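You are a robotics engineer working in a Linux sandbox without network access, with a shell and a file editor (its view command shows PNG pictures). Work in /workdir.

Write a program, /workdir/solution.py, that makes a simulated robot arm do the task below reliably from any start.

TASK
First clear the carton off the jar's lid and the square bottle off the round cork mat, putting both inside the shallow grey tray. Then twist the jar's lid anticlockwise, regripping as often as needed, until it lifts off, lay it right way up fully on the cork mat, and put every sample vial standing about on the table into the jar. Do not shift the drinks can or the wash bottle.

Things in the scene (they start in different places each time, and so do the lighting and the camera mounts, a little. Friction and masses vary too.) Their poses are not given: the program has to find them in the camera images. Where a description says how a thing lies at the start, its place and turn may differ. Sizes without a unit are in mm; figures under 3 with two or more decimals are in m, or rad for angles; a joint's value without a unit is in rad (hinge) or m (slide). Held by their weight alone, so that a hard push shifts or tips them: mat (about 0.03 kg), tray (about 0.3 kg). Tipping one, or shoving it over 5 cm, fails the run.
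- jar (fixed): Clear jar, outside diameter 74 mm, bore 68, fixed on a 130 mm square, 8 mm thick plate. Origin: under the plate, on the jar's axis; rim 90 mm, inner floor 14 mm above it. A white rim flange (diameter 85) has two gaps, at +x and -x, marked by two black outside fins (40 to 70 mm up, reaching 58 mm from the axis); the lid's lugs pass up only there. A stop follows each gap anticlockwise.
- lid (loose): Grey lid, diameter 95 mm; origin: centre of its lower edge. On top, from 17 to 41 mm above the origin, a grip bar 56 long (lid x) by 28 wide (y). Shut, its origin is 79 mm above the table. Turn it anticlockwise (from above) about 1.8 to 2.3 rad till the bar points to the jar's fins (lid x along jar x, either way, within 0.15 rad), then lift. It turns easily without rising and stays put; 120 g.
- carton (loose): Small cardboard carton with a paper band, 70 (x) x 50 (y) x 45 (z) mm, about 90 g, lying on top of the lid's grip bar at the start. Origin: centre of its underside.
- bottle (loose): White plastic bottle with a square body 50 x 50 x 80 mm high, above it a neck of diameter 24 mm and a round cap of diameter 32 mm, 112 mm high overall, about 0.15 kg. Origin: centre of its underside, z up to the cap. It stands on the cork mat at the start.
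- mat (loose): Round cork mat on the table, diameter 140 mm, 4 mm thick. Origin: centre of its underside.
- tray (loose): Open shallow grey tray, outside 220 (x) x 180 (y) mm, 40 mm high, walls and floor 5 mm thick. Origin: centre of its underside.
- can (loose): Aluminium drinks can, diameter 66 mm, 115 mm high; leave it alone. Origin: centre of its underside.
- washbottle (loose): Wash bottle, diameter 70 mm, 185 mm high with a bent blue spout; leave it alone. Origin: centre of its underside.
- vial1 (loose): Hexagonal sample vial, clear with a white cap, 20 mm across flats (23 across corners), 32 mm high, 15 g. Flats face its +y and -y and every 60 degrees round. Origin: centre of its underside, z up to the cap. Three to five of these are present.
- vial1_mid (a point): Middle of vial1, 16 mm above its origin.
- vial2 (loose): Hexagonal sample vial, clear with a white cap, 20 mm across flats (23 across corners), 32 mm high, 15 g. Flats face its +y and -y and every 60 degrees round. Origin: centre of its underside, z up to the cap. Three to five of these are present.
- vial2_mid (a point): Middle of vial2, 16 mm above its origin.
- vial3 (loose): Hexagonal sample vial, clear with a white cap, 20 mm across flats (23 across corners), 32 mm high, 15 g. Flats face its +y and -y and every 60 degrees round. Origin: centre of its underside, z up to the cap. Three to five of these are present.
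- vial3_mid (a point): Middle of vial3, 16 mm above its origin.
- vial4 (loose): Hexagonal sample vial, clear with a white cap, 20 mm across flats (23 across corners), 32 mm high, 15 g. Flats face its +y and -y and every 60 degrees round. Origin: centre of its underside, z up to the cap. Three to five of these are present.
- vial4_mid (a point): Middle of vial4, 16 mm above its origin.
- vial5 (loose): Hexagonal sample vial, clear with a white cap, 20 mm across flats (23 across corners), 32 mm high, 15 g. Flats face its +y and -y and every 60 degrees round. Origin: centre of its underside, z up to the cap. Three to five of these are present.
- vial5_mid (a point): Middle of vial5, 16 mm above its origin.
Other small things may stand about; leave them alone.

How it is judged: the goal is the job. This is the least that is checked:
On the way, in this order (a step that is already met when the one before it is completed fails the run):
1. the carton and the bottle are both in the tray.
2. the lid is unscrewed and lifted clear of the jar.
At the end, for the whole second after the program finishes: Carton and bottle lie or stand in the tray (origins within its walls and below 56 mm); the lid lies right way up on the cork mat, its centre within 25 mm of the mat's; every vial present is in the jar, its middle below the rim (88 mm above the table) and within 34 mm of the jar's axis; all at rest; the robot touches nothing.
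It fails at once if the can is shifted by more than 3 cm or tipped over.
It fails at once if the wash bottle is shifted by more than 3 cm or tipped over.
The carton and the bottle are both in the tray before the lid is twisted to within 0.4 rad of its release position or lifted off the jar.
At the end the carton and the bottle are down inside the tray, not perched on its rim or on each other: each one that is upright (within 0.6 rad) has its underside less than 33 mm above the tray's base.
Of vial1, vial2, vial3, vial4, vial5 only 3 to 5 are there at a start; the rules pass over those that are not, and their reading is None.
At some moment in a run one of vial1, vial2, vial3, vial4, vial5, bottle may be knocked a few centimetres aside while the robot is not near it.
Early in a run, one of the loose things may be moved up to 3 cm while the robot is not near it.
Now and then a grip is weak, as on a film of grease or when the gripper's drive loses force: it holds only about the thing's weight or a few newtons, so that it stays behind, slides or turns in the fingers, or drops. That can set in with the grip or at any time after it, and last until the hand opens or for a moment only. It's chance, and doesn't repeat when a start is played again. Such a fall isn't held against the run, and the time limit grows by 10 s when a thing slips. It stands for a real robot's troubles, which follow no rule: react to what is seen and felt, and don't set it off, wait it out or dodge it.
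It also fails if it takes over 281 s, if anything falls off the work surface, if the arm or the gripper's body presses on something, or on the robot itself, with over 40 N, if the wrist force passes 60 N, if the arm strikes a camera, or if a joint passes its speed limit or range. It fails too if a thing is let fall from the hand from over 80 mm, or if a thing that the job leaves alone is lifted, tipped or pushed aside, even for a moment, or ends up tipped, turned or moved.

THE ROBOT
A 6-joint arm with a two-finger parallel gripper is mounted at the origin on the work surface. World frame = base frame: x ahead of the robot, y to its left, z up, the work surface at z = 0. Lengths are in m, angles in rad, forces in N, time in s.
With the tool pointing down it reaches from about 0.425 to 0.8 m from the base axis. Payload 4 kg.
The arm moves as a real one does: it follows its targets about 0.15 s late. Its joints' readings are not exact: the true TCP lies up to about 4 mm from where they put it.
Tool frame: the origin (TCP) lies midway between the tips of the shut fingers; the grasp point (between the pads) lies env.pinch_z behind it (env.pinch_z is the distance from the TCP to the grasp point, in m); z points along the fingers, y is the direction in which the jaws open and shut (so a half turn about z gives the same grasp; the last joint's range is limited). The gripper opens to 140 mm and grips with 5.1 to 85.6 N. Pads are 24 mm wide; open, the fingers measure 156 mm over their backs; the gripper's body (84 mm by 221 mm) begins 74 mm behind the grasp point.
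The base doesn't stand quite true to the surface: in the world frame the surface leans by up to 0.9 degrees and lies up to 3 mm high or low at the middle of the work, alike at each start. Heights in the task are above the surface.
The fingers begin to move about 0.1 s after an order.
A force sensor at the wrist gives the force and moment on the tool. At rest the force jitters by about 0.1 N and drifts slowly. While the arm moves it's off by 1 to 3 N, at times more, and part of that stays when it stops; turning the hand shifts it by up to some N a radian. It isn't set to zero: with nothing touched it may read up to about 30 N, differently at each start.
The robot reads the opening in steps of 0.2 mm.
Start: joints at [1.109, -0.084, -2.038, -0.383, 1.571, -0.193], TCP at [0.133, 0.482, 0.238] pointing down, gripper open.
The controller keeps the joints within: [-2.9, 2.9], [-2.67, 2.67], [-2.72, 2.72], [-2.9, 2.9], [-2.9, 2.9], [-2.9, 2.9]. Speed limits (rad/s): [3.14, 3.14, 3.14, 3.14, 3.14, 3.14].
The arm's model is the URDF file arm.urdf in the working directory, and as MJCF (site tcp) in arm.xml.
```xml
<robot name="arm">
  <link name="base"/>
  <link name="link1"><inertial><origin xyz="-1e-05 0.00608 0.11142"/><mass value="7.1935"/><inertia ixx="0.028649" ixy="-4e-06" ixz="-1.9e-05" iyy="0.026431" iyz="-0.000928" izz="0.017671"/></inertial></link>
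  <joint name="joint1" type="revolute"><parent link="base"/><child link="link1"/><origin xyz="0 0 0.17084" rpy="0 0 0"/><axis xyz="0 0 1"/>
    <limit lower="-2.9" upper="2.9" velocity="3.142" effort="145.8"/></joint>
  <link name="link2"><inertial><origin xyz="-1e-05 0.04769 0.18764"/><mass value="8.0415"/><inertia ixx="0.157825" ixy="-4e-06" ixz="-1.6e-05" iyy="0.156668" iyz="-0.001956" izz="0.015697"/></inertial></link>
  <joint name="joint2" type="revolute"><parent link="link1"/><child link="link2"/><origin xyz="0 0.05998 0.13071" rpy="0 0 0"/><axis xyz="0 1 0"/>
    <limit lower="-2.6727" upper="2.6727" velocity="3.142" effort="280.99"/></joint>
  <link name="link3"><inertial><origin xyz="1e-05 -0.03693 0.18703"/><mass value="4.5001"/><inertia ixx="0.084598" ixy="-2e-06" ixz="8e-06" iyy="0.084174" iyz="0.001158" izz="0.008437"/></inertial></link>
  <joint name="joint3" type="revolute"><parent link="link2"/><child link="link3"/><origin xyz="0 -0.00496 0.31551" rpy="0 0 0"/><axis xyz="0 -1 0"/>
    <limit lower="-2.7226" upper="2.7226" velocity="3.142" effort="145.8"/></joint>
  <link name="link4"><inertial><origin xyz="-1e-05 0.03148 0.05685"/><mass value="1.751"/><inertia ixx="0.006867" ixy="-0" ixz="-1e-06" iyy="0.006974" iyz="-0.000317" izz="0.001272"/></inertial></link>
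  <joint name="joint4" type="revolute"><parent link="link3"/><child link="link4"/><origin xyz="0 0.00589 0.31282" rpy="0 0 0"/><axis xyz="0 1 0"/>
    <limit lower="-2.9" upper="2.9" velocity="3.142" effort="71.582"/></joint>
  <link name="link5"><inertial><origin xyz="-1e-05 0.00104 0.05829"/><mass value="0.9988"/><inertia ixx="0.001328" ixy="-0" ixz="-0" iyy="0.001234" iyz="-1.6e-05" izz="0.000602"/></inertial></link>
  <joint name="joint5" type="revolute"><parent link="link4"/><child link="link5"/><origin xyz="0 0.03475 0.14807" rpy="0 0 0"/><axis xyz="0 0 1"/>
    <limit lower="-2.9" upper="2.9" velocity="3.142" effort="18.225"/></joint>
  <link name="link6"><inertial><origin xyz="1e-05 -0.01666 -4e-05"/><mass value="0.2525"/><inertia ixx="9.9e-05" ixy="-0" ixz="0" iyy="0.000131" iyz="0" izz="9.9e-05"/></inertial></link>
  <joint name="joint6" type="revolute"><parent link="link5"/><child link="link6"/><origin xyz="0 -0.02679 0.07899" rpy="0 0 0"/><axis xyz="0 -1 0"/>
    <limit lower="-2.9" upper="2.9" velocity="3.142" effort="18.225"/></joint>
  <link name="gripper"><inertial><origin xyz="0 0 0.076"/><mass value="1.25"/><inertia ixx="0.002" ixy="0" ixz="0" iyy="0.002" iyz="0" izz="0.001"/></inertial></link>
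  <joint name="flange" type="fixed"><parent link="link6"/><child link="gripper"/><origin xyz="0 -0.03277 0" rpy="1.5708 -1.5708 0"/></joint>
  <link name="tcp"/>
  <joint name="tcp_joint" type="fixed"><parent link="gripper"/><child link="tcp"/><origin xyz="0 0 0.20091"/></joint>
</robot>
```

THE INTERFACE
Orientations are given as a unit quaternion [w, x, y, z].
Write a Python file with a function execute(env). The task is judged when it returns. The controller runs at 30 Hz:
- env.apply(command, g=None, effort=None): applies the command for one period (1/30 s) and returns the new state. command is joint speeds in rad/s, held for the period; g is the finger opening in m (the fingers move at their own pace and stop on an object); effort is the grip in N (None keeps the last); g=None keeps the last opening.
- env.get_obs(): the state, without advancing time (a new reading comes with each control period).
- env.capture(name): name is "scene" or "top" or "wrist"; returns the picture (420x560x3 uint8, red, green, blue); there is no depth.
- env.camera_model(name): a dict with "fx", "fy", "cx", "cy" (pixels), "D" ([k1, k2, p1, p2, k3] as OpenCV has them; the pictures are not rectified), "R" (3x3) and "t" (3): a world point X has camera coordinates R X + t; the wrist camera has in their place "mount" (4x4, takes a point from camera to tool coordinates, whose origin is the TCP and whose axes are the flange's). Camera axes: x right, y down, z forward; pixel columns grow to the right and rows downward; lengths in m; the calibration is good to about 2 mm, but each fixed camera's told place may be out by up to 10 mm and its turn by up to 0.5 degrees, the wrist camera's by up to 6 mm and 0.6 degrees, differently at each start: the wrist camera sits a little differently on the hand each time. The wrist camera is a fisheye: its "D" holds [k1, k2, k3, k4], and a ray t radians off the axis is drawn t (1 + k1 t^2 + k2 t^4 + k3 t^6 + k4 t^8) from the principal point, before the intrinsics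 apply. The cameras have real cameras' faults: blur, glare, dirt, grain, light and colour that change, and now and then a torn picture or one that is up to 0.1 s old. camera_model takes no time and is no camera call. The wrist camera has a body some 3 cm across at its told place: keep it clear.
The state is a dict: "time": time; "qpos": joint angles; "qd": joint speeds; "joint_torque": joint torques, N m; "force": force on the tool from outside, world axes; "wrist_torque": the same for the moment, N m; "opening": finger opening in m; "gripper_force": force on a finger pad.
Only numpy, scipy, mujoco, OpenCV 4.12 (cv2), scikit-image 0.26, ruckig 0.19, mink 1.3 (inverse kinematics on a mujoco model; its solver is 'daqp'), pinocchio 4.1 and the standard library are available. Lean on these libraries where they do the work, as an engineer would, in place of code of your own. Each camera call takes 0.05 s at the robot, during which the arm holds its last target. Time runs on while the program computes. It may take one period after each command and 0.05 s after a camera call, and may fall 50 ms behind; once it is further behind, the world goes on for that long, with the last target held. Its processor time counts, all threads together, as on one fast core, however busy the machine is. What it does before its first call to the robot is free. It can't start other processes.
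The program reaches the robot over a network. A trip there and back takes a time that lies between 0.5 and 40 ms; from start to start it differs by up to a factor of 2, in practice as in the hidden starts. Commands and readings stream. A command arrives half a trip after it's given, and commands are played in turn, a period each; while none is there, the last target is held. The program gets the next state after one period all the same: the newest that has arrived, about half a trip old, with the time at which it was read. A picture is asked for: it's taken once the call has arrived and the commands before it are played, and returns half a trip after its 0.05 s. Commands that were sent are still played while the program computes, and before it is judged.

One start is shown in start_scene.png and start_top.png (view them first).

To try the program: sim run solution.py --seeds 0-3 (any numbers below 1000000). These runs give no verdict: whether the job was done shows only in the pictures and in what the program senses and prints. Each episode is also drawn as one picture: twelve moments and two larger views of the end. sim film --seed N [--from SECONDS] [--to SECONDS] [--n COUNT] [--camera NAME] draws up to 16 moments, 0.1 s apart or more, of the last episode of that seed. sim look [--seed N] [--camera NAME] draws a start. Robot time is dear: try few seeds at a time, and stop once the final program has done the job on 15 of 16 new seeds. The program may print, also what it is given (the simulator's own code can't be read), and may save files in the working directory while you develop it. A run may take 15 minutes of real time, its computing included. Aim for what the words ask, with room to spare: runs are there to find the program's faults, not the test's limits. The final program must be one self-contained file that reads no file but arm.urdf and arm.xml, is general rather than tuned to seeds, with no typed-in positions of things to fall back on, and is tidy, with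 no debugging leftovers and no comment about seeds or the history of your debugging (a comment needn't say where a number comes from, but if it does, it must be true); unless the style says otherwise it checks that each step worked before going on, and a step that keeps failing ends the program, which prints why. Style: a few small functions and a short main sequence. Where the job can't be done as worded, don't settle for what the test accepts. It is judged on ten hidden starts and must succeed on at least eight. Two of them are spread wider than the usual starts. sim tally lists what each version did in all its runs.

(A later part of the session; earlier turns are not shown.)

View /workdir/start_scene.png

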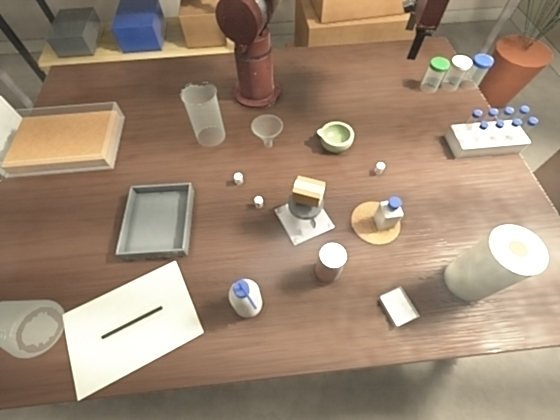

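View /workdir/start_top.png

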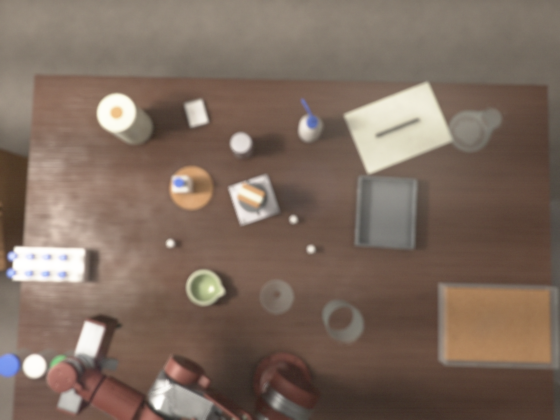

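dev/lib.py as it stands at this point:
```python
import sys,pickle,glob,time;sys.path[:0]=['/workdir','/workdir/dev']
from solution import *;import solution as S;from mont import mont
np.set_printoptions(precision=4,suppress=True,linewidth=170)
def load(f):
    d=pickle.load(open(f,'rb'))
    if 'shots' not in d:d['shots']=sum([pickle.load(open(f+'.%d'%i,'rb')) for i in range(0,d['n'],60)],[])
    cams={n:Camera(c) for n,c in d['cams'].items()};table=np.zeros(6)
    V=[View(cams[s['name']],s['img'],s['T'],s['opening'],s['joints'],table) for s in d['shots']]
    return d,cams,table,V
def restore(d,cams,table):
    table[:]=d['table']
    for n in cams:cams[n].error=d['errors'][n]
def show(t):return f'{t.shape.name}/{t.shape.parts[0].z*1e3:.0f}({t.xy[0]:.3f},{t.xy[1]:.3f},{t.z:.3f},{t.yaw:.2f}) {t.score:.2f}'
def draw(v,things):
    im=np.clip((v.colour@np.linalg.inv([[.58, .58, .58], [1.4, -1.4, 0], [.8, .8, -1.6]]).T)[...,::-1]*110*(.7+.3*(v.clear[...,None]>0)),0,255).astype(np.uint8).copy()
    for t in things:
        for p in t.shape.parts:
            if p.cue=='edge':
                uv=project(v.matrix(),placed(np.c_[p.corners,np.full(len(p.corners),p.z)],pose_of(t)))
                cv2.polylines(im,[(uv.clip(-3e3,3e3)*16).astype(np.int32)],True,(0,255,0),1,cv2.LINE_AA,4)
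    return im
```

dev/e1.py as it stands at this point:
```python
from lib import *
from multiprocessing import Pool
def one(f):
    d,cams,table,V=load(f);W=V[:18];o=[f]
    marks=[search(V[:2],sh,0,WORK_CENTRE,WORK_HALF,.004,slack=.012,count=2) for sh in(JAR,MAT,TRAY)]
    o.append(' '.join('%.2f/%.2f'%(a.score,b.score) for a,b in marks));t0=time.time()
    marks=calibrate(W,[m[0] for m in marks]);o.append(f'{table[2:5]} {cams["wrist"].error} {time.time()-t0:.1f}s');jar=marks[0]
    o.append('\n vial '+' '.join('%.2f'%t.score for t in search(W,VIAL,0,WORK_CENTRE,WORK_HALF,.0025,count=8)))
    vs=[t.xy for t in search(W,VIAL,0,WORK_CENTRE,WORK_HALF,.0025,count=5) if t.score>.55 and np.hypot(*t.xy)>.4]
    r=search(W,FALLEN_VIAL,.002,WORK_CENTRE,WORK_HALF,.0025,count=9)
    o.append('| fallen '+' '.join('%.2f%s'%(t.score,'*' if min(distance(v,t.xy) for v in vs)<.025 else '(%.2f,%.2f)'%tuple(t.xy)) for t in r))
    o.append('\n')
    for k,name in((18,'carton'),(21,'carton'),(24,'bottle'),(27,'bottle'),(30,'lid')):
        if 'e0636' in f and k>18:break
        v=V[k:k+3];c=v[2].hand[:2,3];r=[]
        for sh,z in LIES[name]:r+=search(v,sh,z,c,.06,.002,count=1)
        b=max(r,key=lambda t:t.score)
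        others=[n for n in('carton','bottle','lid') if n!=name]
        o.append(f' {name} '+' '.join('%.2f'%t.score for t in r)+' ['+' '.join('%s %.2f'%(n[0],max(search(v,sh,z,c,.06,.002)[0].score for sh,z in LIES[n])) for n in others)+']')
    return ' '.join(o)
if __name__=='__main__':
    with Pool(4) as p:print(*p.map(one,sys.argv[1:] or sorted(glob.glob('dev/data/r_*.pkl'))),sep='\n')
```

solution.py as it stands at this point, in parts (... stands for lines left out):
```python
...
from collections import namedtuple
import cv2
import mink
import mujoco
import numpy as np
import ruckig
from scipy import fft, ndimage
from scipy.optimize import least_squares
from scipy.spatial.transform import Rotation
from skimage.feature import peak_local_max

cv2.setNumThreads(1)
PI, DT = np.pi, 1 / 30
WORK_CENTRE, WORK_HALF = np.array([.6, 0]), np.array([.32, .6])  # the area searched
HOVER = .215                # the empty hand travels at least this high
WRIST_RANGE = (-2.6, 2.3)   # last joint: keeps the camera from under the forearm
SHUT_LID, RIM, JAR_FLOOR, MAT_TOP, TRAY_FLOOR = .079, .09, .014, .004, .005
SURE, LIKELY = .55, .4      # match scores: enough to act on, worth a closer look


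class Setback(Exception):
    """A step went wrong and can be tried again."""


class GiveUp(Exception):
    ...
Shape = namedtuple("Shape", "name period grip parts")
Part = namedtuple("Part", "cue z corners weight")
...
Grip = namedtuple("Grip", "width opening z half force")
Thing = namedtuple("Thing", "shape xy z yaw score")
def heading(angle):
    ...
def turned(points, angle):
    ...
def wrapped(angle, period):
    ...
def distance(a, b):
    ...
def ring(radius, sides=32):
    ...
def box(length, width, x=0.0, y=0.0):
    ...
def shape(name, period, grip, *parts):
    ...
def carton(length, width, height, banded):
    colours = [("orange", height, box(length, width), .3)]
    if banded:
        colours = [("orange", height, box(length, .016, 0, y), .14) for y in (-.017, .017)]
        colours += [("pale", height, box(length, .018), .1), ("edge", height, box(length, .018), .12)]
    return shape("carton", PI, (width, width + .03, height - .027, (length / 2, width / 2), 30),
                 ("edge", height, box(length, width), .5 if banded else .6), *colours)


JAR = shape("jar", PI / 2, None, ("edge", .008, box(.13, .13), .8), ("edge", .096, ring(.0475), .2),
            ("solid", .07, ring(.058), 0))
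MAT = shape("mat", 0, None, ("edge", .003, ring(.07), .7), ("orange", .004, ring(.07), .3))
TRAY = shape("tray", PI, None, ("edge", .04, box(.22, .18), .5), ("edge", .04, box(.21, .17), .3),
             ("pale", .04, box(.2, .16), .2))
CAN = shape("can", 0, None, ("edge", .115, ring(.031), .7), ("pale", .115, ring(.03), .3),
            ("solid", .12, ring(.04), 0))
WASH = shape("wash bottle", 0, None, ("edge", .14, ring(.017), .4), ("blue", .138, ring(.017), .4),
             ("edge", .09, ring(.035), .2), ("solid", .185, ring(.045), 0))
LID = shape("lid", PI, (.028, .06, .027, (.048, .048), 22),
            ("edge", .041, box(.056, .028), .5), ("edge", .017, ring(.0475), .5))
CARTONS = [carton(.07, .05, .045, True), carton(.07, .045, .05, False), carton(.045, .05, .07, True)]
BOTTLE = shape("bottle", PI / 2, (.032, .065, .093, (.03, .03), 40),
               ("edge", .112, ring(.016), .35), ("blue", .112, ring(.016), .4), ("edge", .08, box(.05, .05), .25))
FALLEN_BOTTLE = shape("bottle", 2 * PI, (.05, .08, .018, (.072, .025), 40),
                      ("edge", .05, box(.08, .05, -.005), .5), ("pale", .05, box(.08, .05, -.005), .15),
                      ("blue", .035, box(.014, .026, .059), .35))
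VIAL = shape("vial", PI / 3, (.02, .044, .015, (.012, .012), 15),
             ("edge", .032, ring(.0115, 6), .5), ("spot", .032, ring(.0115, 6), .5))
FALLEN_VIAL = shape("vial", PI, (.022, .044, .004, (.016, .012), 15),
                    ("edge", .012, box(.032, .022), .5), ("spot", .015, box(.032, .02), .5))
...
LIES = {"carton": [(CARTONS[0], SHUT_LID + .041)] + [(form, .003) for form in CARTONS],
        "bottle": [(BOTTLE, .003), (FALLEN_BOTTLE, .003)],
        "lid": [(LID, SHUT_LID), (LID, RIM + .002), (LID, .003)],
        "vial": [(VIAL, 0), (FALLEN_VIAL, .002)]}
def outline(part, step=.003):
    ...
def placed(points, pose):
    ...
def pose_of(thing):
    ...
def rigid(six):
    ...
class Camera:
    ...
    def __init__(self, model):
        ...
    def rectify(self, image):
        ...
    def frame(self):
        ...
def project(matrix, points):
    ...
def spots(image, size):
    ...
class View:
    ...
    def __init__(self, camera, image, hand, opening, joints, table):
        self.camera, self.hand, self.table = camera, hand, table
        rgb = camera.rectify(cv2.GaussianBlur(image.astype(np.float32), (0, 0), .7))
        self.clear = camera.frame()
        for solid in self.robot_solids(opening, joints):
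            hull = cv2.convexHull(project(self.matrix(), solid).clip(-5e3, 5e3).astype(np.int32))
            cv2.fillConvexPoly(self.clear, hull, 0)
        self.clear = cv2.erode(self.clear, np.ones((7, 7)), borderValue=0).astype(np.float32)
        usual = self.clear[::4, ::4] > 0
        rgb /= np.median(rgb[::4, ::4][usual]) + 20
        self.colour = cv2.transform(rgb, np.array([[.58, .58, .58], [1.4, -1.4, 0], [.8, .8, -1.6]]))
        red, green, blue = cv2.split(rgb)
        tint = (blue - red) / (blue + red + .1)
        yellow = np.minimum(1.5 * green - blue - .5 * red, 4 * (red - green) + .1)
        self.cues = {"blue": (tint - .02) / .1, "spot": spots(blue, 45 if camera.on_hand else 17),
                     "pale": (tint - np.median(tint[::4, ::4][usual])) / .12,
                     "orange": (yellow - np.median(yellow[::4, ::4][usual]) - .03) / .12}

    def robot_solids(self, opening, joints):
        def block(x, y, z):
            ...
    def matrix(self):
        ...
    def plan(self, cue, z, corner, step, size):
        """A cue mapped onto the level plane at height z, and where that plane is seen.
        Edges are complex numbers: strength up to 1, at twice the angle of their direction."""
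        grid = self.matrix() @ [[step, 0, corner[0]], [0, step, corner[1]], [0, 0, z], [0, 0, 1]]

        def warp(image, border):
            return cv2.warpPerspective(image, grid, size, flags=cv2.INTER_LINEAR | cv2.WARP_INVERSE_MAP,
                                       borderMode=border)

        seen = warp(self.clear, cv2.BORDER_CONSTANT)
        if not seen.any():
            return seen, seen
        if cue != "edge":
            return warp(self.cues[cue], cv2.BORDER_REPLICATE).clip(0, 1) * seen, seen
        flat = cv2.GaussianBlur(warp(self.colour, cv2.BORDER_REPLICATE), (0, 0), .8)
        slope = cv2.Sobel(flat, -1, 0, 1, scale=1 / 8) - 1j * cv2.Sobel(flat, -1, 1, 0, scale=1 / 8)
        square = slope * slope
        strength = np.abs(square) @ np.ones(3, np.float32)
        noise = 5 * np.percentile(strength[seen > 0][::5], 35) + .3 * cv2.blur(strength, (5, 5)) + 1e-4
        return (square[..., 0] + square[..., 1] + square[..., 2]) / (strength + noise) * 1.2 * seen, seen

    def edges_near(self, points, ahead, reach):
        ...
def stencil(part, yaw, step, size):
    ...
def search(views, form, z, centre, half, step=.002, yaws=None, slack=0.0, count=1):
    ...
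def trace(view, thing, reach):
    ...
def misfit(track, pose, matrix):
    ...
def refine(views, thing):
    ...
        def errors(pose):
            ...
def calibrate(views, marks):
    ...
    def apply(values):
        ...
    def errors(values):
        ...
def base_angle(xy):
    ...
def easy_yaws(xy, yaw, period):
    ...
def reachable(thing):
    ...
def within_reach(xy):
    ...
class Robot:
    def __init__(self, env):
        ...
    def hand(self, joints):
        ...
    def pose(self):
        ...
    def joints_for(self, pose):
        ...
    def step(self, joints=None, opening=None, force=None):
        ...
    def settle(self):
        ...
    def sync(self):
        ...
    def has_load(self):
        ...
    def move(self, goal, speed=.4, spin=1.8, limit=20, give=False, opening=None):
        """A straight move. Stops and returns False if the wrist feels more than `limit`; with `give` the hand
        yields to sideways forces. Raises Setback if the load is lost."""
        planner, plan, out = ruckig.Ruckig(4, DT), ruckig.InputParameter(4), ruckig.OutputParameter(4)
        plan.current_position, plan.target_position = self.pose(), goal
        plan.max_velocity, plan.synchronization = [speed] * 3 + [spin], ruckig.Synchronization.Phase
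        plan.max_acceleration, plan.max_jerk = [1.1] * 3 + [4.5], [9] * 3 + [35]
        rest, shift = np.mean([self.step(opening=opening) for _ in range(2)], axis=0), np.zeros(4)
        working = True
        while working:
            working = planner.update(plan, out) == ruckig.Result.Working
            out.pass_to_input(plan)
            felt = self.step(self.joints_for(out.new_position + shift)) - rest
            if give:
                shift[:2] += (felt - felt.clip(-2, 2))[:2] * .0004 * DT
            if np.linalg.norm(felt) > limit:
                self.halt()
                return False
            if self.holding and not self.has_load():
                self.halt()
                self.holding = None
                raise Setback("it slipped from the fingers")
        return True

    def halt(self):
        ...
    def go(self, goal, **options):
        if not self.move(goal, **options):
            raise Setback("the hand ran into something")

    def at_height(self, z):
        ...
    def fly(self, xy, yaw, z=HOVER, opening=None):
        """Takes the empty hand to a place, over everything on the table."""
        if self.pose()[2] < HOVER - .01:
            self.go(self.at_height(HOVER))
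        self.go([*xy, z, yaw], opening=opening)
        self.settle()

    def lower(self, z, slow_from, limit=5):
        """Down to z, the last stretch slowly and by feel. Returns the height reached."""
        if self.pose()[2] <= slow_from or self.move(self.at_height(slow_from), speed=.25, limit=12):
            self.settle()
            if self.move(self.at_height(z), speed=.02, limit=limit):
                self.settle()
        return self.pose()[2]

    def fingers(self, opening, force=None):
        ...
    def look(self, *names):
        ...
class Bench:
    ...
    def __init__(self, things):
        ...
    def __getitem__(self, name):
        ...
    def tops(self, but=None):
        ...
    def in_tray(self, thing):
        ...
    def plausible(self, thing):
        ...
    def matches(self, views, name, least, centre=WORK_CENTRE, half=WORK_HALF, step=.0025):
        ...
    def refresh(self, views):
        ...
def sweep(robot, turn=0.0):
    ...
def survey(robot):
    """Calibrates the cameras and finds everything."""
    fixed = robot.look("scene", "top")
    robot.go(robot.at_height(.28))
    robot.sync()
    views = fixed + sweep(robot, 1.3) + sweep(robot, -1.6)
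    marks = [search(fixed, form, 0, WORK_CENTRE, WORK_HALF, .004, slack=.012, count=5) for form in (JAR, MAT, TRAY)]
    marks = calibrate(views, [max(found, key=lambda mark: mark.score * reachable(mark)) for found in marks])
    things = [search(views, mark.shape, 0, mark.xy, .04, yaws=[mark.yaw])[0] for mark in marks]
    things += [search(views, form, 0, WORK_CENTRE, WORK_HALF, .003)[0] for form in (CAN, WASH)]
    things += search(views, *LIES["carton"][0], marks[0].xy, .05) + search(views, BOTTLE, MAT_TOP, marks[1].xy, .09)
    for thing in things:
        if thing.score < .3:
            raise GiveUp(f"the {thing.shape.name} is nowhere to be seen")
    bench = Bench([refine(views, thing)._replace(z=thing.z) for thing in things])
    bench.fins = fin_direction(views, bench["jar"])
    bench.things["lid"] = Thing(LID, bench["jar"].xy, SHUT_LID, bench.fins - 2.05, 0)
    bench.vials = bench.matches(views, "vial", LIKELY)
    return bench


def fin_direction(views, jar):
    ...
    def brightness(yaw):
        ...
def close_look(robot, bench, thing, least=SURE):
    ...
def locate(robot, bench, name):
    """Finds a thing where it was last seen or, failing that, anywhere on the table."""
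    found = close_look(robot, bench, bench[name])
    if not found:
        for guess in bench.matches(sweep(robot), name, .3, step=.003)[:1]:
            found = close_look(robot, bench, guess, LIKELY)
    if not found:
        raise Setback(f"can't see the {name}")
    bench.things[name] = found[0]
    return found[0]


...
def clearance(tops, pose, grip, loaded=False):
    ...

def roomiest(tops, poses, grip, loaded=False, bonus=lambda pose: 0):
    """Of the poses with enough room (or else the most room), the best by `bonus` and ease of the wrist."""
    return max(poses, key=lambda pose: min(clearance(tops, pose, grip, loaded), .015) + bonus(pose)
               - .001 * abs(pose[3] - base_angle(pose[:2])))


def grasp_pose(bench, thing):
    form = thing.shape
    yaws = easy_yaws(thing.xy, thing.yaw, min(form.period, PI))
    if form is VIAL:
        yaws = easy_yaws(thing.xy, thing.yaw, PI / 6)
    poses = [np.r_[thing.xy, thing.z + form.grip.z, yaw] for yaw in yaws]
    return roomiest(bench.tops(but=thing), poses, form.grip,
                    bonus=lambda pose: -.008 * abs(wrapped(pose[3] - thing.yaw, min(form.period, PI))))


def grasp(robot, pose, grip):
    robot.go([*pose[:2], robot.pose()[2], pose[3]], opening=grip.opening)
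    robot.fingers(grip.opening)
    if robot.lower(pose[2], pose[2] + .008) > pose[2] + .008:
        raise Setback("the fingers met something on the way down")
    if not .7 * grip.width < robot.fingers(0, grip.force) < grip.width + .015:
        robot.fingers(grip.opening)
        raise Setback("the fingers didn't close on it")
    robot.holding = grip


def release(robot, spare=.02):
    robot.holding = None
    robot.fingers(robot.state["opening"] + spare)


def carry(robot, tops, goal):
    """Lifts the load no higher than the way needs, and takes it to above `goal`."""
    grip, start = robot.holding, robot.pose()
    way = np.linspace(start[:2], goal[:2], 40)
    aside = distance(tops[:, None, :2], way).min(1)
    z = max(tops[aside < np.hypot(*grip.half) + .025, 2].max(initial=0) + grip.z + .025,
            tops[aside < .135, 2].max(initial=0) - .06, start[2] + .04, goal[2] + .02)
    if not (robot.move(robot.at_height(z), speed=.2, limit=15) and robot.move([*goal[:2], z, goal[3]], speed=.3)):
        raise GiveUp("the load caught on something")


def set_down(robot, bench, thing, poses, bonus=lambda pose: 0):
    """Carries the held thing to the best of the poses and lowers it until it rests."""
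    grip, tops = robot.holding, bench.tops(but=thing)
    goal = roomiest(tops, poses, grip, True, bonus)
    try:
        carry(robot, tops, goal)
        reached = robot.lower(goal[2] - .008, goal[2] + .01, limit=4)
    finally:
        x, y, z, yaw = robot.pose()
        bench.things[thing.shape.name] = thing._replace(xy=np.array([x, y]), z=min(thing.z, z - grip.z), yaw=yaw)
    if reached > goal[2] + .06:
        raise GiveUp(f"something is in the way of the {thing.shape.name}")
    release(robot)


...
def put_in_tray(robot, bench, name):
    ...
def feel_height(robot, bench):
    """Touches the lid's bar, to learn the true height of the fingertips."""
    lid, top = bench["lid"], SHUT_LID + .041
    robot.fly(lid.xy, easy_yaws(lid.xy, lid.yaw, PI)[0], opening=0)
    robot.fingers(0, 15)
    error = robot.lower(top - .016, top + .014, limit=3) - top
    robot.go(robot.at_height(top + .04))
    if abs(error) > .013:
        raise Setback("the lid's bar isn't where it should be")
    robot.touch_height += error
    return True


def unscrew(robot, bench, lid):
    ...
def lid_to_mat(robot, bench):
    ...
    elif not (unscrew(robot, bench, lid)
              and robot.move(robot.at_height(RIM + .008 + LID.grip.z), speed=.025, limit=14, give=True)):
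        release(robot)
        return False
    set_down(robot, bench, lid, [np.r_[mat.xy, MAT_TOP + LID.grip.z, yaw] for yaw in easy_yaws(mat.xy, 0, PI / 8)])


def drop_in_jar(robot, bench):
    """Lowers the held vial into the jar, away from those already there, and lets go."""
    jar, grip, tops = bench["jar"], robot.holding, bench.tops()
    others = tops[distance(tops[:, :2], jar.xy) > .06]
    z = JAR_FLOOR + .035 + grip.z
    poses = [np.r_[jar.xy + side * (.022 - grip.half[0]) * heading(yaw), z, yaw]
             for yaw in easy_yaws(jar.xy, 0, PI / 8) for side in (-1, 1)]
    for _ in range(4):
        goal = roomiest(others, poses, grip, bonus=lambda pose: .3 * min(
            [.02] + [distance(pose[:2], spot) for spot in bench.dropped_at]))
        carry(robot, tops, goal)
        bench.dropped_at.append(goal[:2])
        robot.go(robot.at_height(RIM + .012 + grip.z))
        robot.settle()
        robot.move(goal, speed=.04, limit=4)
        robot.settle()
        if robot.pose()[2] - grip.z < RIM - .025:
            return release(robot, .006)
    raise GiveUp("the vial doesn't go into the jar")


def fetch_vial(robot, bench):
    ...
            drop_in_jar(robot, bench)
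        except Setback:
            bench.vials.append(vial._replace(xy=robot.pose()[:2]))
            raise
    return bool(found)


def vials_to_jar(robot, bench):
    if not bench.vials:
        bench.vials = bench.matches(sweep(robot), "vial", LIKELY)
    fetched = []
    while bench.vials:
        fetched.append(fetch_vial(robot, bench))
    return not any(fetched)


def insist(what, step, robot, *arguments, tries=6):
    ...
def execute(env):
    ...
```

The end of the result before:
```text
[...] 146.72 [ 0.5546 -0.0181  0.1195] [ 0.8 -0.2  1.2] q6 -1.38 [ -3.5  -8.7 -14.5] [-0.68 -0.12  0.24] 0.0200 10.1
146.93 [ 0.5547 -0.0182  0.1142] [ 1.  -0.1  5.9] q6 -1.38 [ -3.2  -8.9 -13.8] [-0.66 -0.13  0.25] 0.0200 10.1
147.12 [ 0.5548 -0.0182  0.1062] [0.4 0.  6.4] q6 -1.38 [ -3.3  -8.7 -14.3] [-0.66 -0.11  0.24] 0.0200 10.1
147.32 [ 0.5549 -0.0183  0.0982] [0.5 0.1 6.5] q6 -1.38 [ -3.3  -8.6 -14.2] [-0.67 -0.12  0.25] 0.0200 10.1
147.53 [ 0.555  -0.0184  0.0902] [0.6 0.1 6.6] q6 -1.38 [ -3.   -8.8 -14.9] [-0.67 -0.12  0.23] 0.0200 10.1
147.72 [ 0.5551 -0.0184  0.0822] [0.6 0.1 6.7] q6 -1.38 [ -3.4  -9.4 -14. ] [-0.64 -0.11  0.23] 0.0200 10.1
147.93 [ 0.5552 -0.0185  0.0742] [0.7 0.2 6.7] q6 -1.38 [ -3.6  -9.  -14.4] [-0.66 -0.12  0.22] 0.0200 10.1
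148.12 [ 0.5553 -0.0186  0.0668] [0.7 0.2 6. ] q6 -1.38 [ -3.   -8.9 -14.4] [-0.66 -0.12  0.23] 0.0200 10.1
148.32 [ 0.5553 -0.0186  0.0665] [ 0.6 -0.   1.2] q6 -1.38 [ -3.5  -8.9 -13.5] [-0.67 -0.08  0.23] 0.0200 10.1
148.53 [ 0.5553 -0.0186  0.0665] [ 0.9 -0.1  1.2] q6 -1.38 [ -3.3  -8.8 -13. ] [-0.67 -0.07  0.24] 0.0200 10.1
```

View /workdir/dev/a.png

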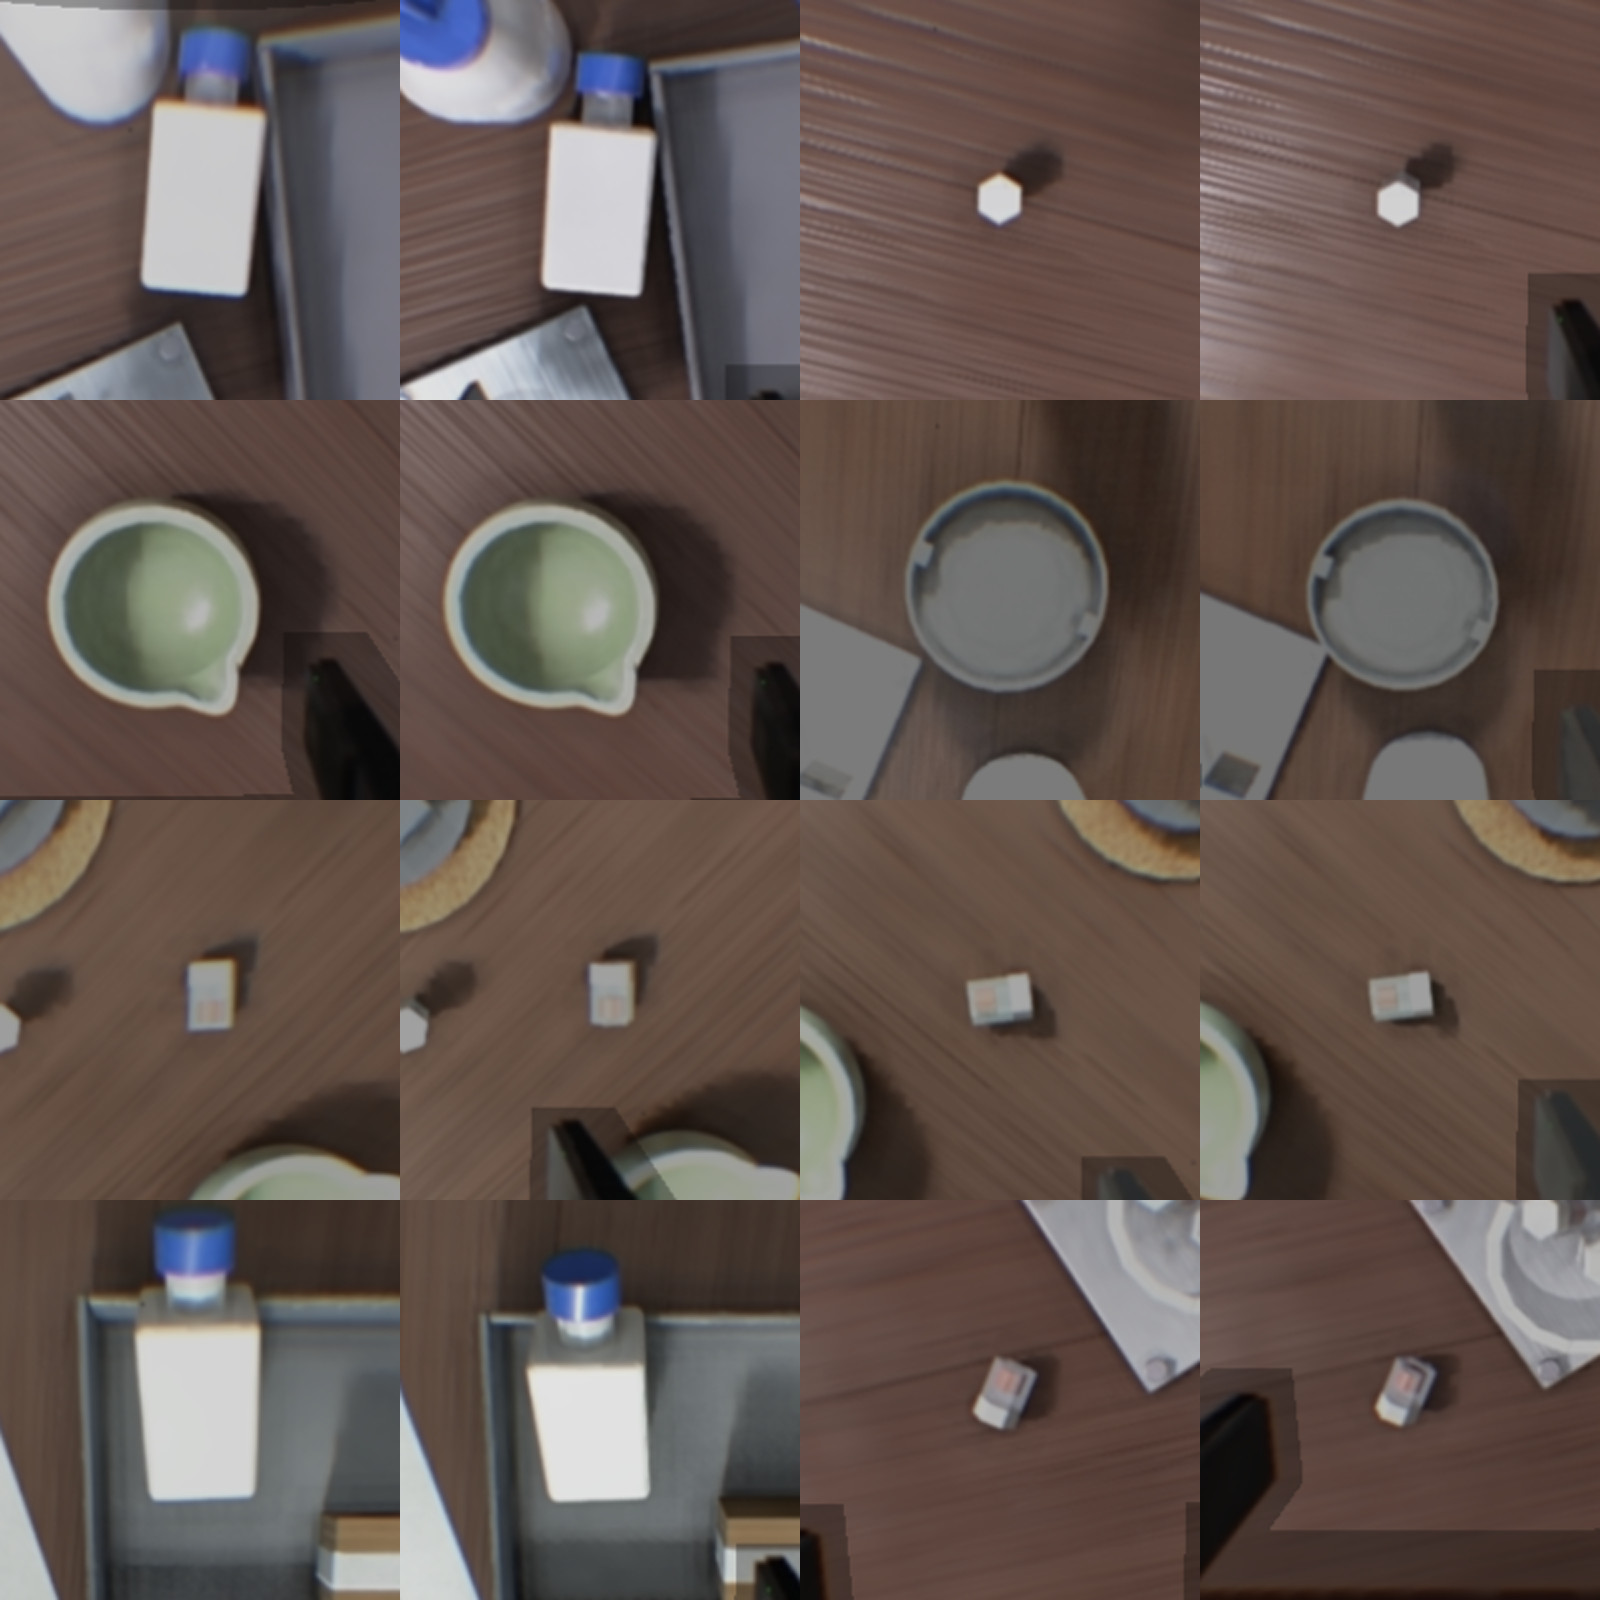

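```bash
cd /workdir; export OMP_NUM_THREADS=1 OPENBLAS_NUM_THREADS=1; python - <<'E'
s=open('solution.py').read()
def R(a,b):
    global s
    assert s.count(a)==1,(s.count(a),a);s=s.replace(a,b)
R('''             ("edge", .09, ring(.035), .2), ("solid", .185, ring(.045), 0))
''','''             ("edge", .09, ring(.035), .2), ("solid", .125, ring(.04), 0))
SPOUTED = shape("wash bottle", 2 * PI, None, *WASH.parts,
                ("blue", .175, box(.045, .006, .045), .2), ("solid", .185, box(.11, .04, .035), 0))
''')
R('''    things += search(views, *LIES["carton"][0]''','''    things += search(views, SPOUTED, 0, things.pop().xy, .004)
    things += search(views, *LIES["carton"][0]''')
R('''        self.clear = cv2.erode(self.clear, np.ones((7, 7)), borderValue=0).astype(np.float32)
''','''        self.clear = cv2.erode(self.clear, np.ones((7, 7)), borderValue=0).astype(np.float32)
        self.weight = 2 if camera.on_hand else 1
''')
R("seen = warp(self.clear, cv2.BORDER_CONSTANT)","seen = warp(self.clear, cv2.BORDER_CONSTANT) * self.weight")
R('''        if not self.move(goal, **options):
            raise Setback("the hand ran into something")''','''        if not self.move(goal, **options):
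            raise GiveUp("the load ran into something") if self.holding else Setback("the hand ran into something")''')
R('''                self.halt()
                self.holding = None
''','''                if out.new_velocity[2] < -.01:
                    self.halt()
                self.holding = None
''')
R("speed=.02, limit=limit","speed=.025, limit=limit")
R('''    if robot.lower(pose[2], pose[2] + .008) > pose[2] + .008:''','''    if robot.lower(pose[2], pose[2] + .025) > pose[2] + .008:''')
R("if not .7 * grip.width < robot.fingers(0, grip.force) < grip.width + .015:","if abs(robot.fingers(0, grip.force) - grip.width) > .0058:")
a=s.index("def carry(");b=s.index("def set_down")
s=s[:a]+'''def carry(robot, tops, goal, least):
    """Lifts the load to `least`, or as much higher as the way needs, and takes it to above `goal`."""
    grip = robot.holding
    aside = distance(tops[:, None, :2], np.linspace(robot.pose()[:2], goal[:2], 40)).min(1)
    under_load, under_body = (tops[aside < radius, 2].max(initial=0) for radius in (max(grip.half) + .028, .135))
    z = max(under_load + grip.z + .02, under_body - .065, goal[2] + .02, least)
    robot.go(robot.at_height(z), speed=.2, limit=15)
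    robot.go([*goal[:2], z, goal[3]], speed=.3)


'''+s[b:]
R("        carry(robot, tops, goal)\n        reached = robot.lower(goal[2] - .008, goal[2] + .01, limit=4)","        carry(robot, tops, goal, thing.z + grip.z + .04)\n        reached = robot.lower(goal[2] - .008, goal[2] + .015)")
R("def lower(self, z, slow_from, limit=5):","def lower(self, z, slow_from):")
R("speed=.025, limit=limit","speed=.025, limit=4.5")
R("top + .014, limit=3)","top + .014)");R("abs(error) > .013","abs(error) > .01")
R("found = close_look(robot, bench, guess, LIKELY)","found = close_look(robot, bench, guess, (SURE + LIKELY) / 2)")
R("(.05, .08, .018,","(.05, .072, .018,")
a=s.index("def drop_in_jar(");b=s.index("def vials_to_jar")
s=s[:a]+'''def jar_spot(bench, grip, sides):
    """A hand pose in the jar that puts a vial near the wall and away from those already there, and on which
    side of the fingers that is. The vial is held OVERHANG off their middle, as they can't go as near the wall."""
    jar, tops = bench["jar"], bench.tops()
    poses = [np.r_[jar.xy + side * (.029 - grip.half[0] - OVERHANG) * heading(yaw), JAR_FLOOR + .038, yaw, side]
             for yaw in easy_yaws(jar.xy, 0, PI / 8) for side in sides]
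    best = roomiest(tops[distance(tops[:, :2], jar.xy) > .06], poses, grip, bonus=lambda pose: .5 * min(
        [.015] + [distance(pose[:2], spot) for spot in bench.dropped_at]))
    return best[:4], best[4]


def drop_in_jar(robot, bench, side):
    """Lowers the held vial into the jar and lets go, once it is well below the rim."""
    grip = robot.holding
    for _ in range(4):
        goal, _ = jar_spot(bench, grip, [side])
        carry(robot, bench.tops(), goal, RIM + grip.z)
        robot.settle()
        bench.dropped_at.append(goal[:2])
        robot.move(goal, speed=.04, limit=5, give=True)
        robot.settle()
        if robot.pose()[2] - grip.z < RIM - .024:
            return release(robot, .006)
    raise GiveUp("the vial doesn't go into the jar")


def fetch_vial(robot, bench):
    """Puts the next vial on the list into the jar. False if a close look shows none there."""
    guess = bench.vials.pop(0)
    found = close_look(robot, bench, guess)
    bench.vials = found + [v for v in bench.vials if all(distance(v.xy, f.xy) > .02 for f in found)]
    if not found:
        return False
    vial = bench.vials.pop(int(np.argmin([distance(f.xy, guess.xy) for f in found])))
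    _, side = jar_spot(bench, vial.shape.grip, (-1, 1))
    try:
        grasp(robot, grasp_pose(bench, vial, side * OVERHANG), vial.shape.grip)
        drop_in_jar(robot, bench, side)
    except Setback:
        bench.vials.append(vial._replace(xy=robot.pose()[:2]))
        raise
    return True


'''+s[b:]
R("def grasp_pose(bench, thing):\n",'def grasp_pose(bench, thing, overhang=0.0):\n    """The roomiest hand pose to grip a thing, square to its faces if there is room."""\n')
R("np.r_[thing.xy, thing.z + form.grip.z, yaw] for","np.r_[thing.xy - overhang * heading(yaw), thing.z + form.grip.z, yaw] for")
R("SURE, LIKELY = .55, .4 ","OVERHANG = .006             # how far a vial is held from the middle of the pads\nSURE, LIKELY = .55, .38")
open('solution.py','w').write(s)
E
cat > dev/e2.py <<'E'
from lib import *
from multiprocessing import Pool
def one(f):
    d,cams,table,V=load(f);restore(d,cams,table);W=V[:18];o=[f]
    w=search(W,WASH,0,WORK_CENTRE,WORK_HALF,.003,count=2);sp=refine(W,search(W,SPOUTED,0,w[0].xy,.004)[0]);o.append('%s 2nd %.2f'%(show(sp),w[1].score))
    v=max(W[2:],key=lambda v:v.camera.on_hand*-distance(v.hand[:2,3],sp.xy)-9*(not v.camera.on_hand));ims=[]
    for v in(v,W[0]):
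        im=draw(v,[sp._replace(shape=shape('x',0,None,*[('edge',*p[1:]) for p in SPOUTED.parts[-2:]]))]);u=project(v.matrix(),np.array([[*sp.xy,.16]]))[0];n=240 if v.camera.on_hand else 120
        ims.append(cv2.resize(cv2.getRectSubPix(im,(n,n),tuple(map(float,u))),(300,300)))
    o.append('\n  sweep '+' '.join('%.2f'%t.score for t in search(W,VIAL,0,WORK_CENTRE,WORK_HALF,.0025,count=7))+'\n  close')
    for L in d['looks']:
        if L['name']=='vial' and np.ndim(L['half'])==0:
            v=[V[i] for i in L['views']];o.append('%.2f/%.2f'%tuple(search(v,sh,z,L['centre'],.08,.001)[0].score for sh,z in LIES['vial'])+('' if L['found'] else 'x'))
    return ' '.join(o),ims
if __name__=='__main__':
    with Pool(4) as p:r=p.map(one,sys.argv[1:] or sorted(glob.glob('dev/data/r_*.pkl')))
    print(*[x[0] for x in r],sep='\n');mont(sum([x[1] for x in r],[]),6,'dev/a.png')
E
python dev/e2.py
```

View /workdir/dev/a.png

```text
dev/data/r_64200.pkl wash bottle/140(0.753,-0.081,0.003,0.89) 0.89 2nd 0.47 
  sweep 0.89 0.85 0.85 0.81 0.58 0.53 0.24
  close 0.95/0.52 0.94/0.52 0.95/0.51 0.92/0.54 0.78/0.42 0.53/0.34x 0.65/0.89
dev/data/r_65790.pkl wash bottle/140(0.804,-0.056,0.002,1.12) 0.84 2nd 0.43 
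  sweep 0.86 0.85 0.83 0.25 0.22 0.17 0.17
  close 0.93/0.55 0.24/0.26x 0.92/0.55 0.90/0.62 0.42/0.46x 0.21/0.26x
dev/data/r_7e0e5.pkl wash bottle/140(0.803,-0.102,0.002,0.22) 0.90 2nd 0.51 
  sweep 0.87 0.85 0.85 0.81 0.30 0.22 0.19
  close 0.94/0.57 0.92/0.51 0.93/0.57 0.91/0.56 0.66/0.81
dev/data/r_aaa87.pkl wash bottle/140(0.746,-0.143,0.002,0.26) 0.88 2nd 0.52 
  sweep 0.86 0.86 0.86 0.57 0.31 0.28 0.22
  close 0.93/0.53 0.94/0.51 0.94/0.56
dev/data/r_b6dc2.pkl wash bottle/140(0.752,-0.105,0.000,0.01) 0.87 2nd 0.51 
  sweep 0.84 0.83 0.80 0.35 0.30 0.23 0.17
  close 0.92/0.58 0.93/0.57 0.66/0.91 0.92/0.52 0.27/0.24x 0.63/0.90
dev/data/r_cf029.pkl wash bottle/140(0.780,-0.102,0.001,0.74) 0.95 2nd 0.47 
  sweep 0.84 0.83 0.83 0.21 0.19 0.18 0.18
  close 0.91/0.54 0.90/0.58 0.89/0.62 0.45/0.27x 0.39/0.22x 0.55/0.26x 0.40/0.22x
dev/data/r_e0636.pkl wash bottle/140(0.802,-0.141,0.002,0.48) 0.86 2nd 0.43 
  sweep 0.82 0.77 0.72 0.21 0.20 0.19 0.19
  close
```

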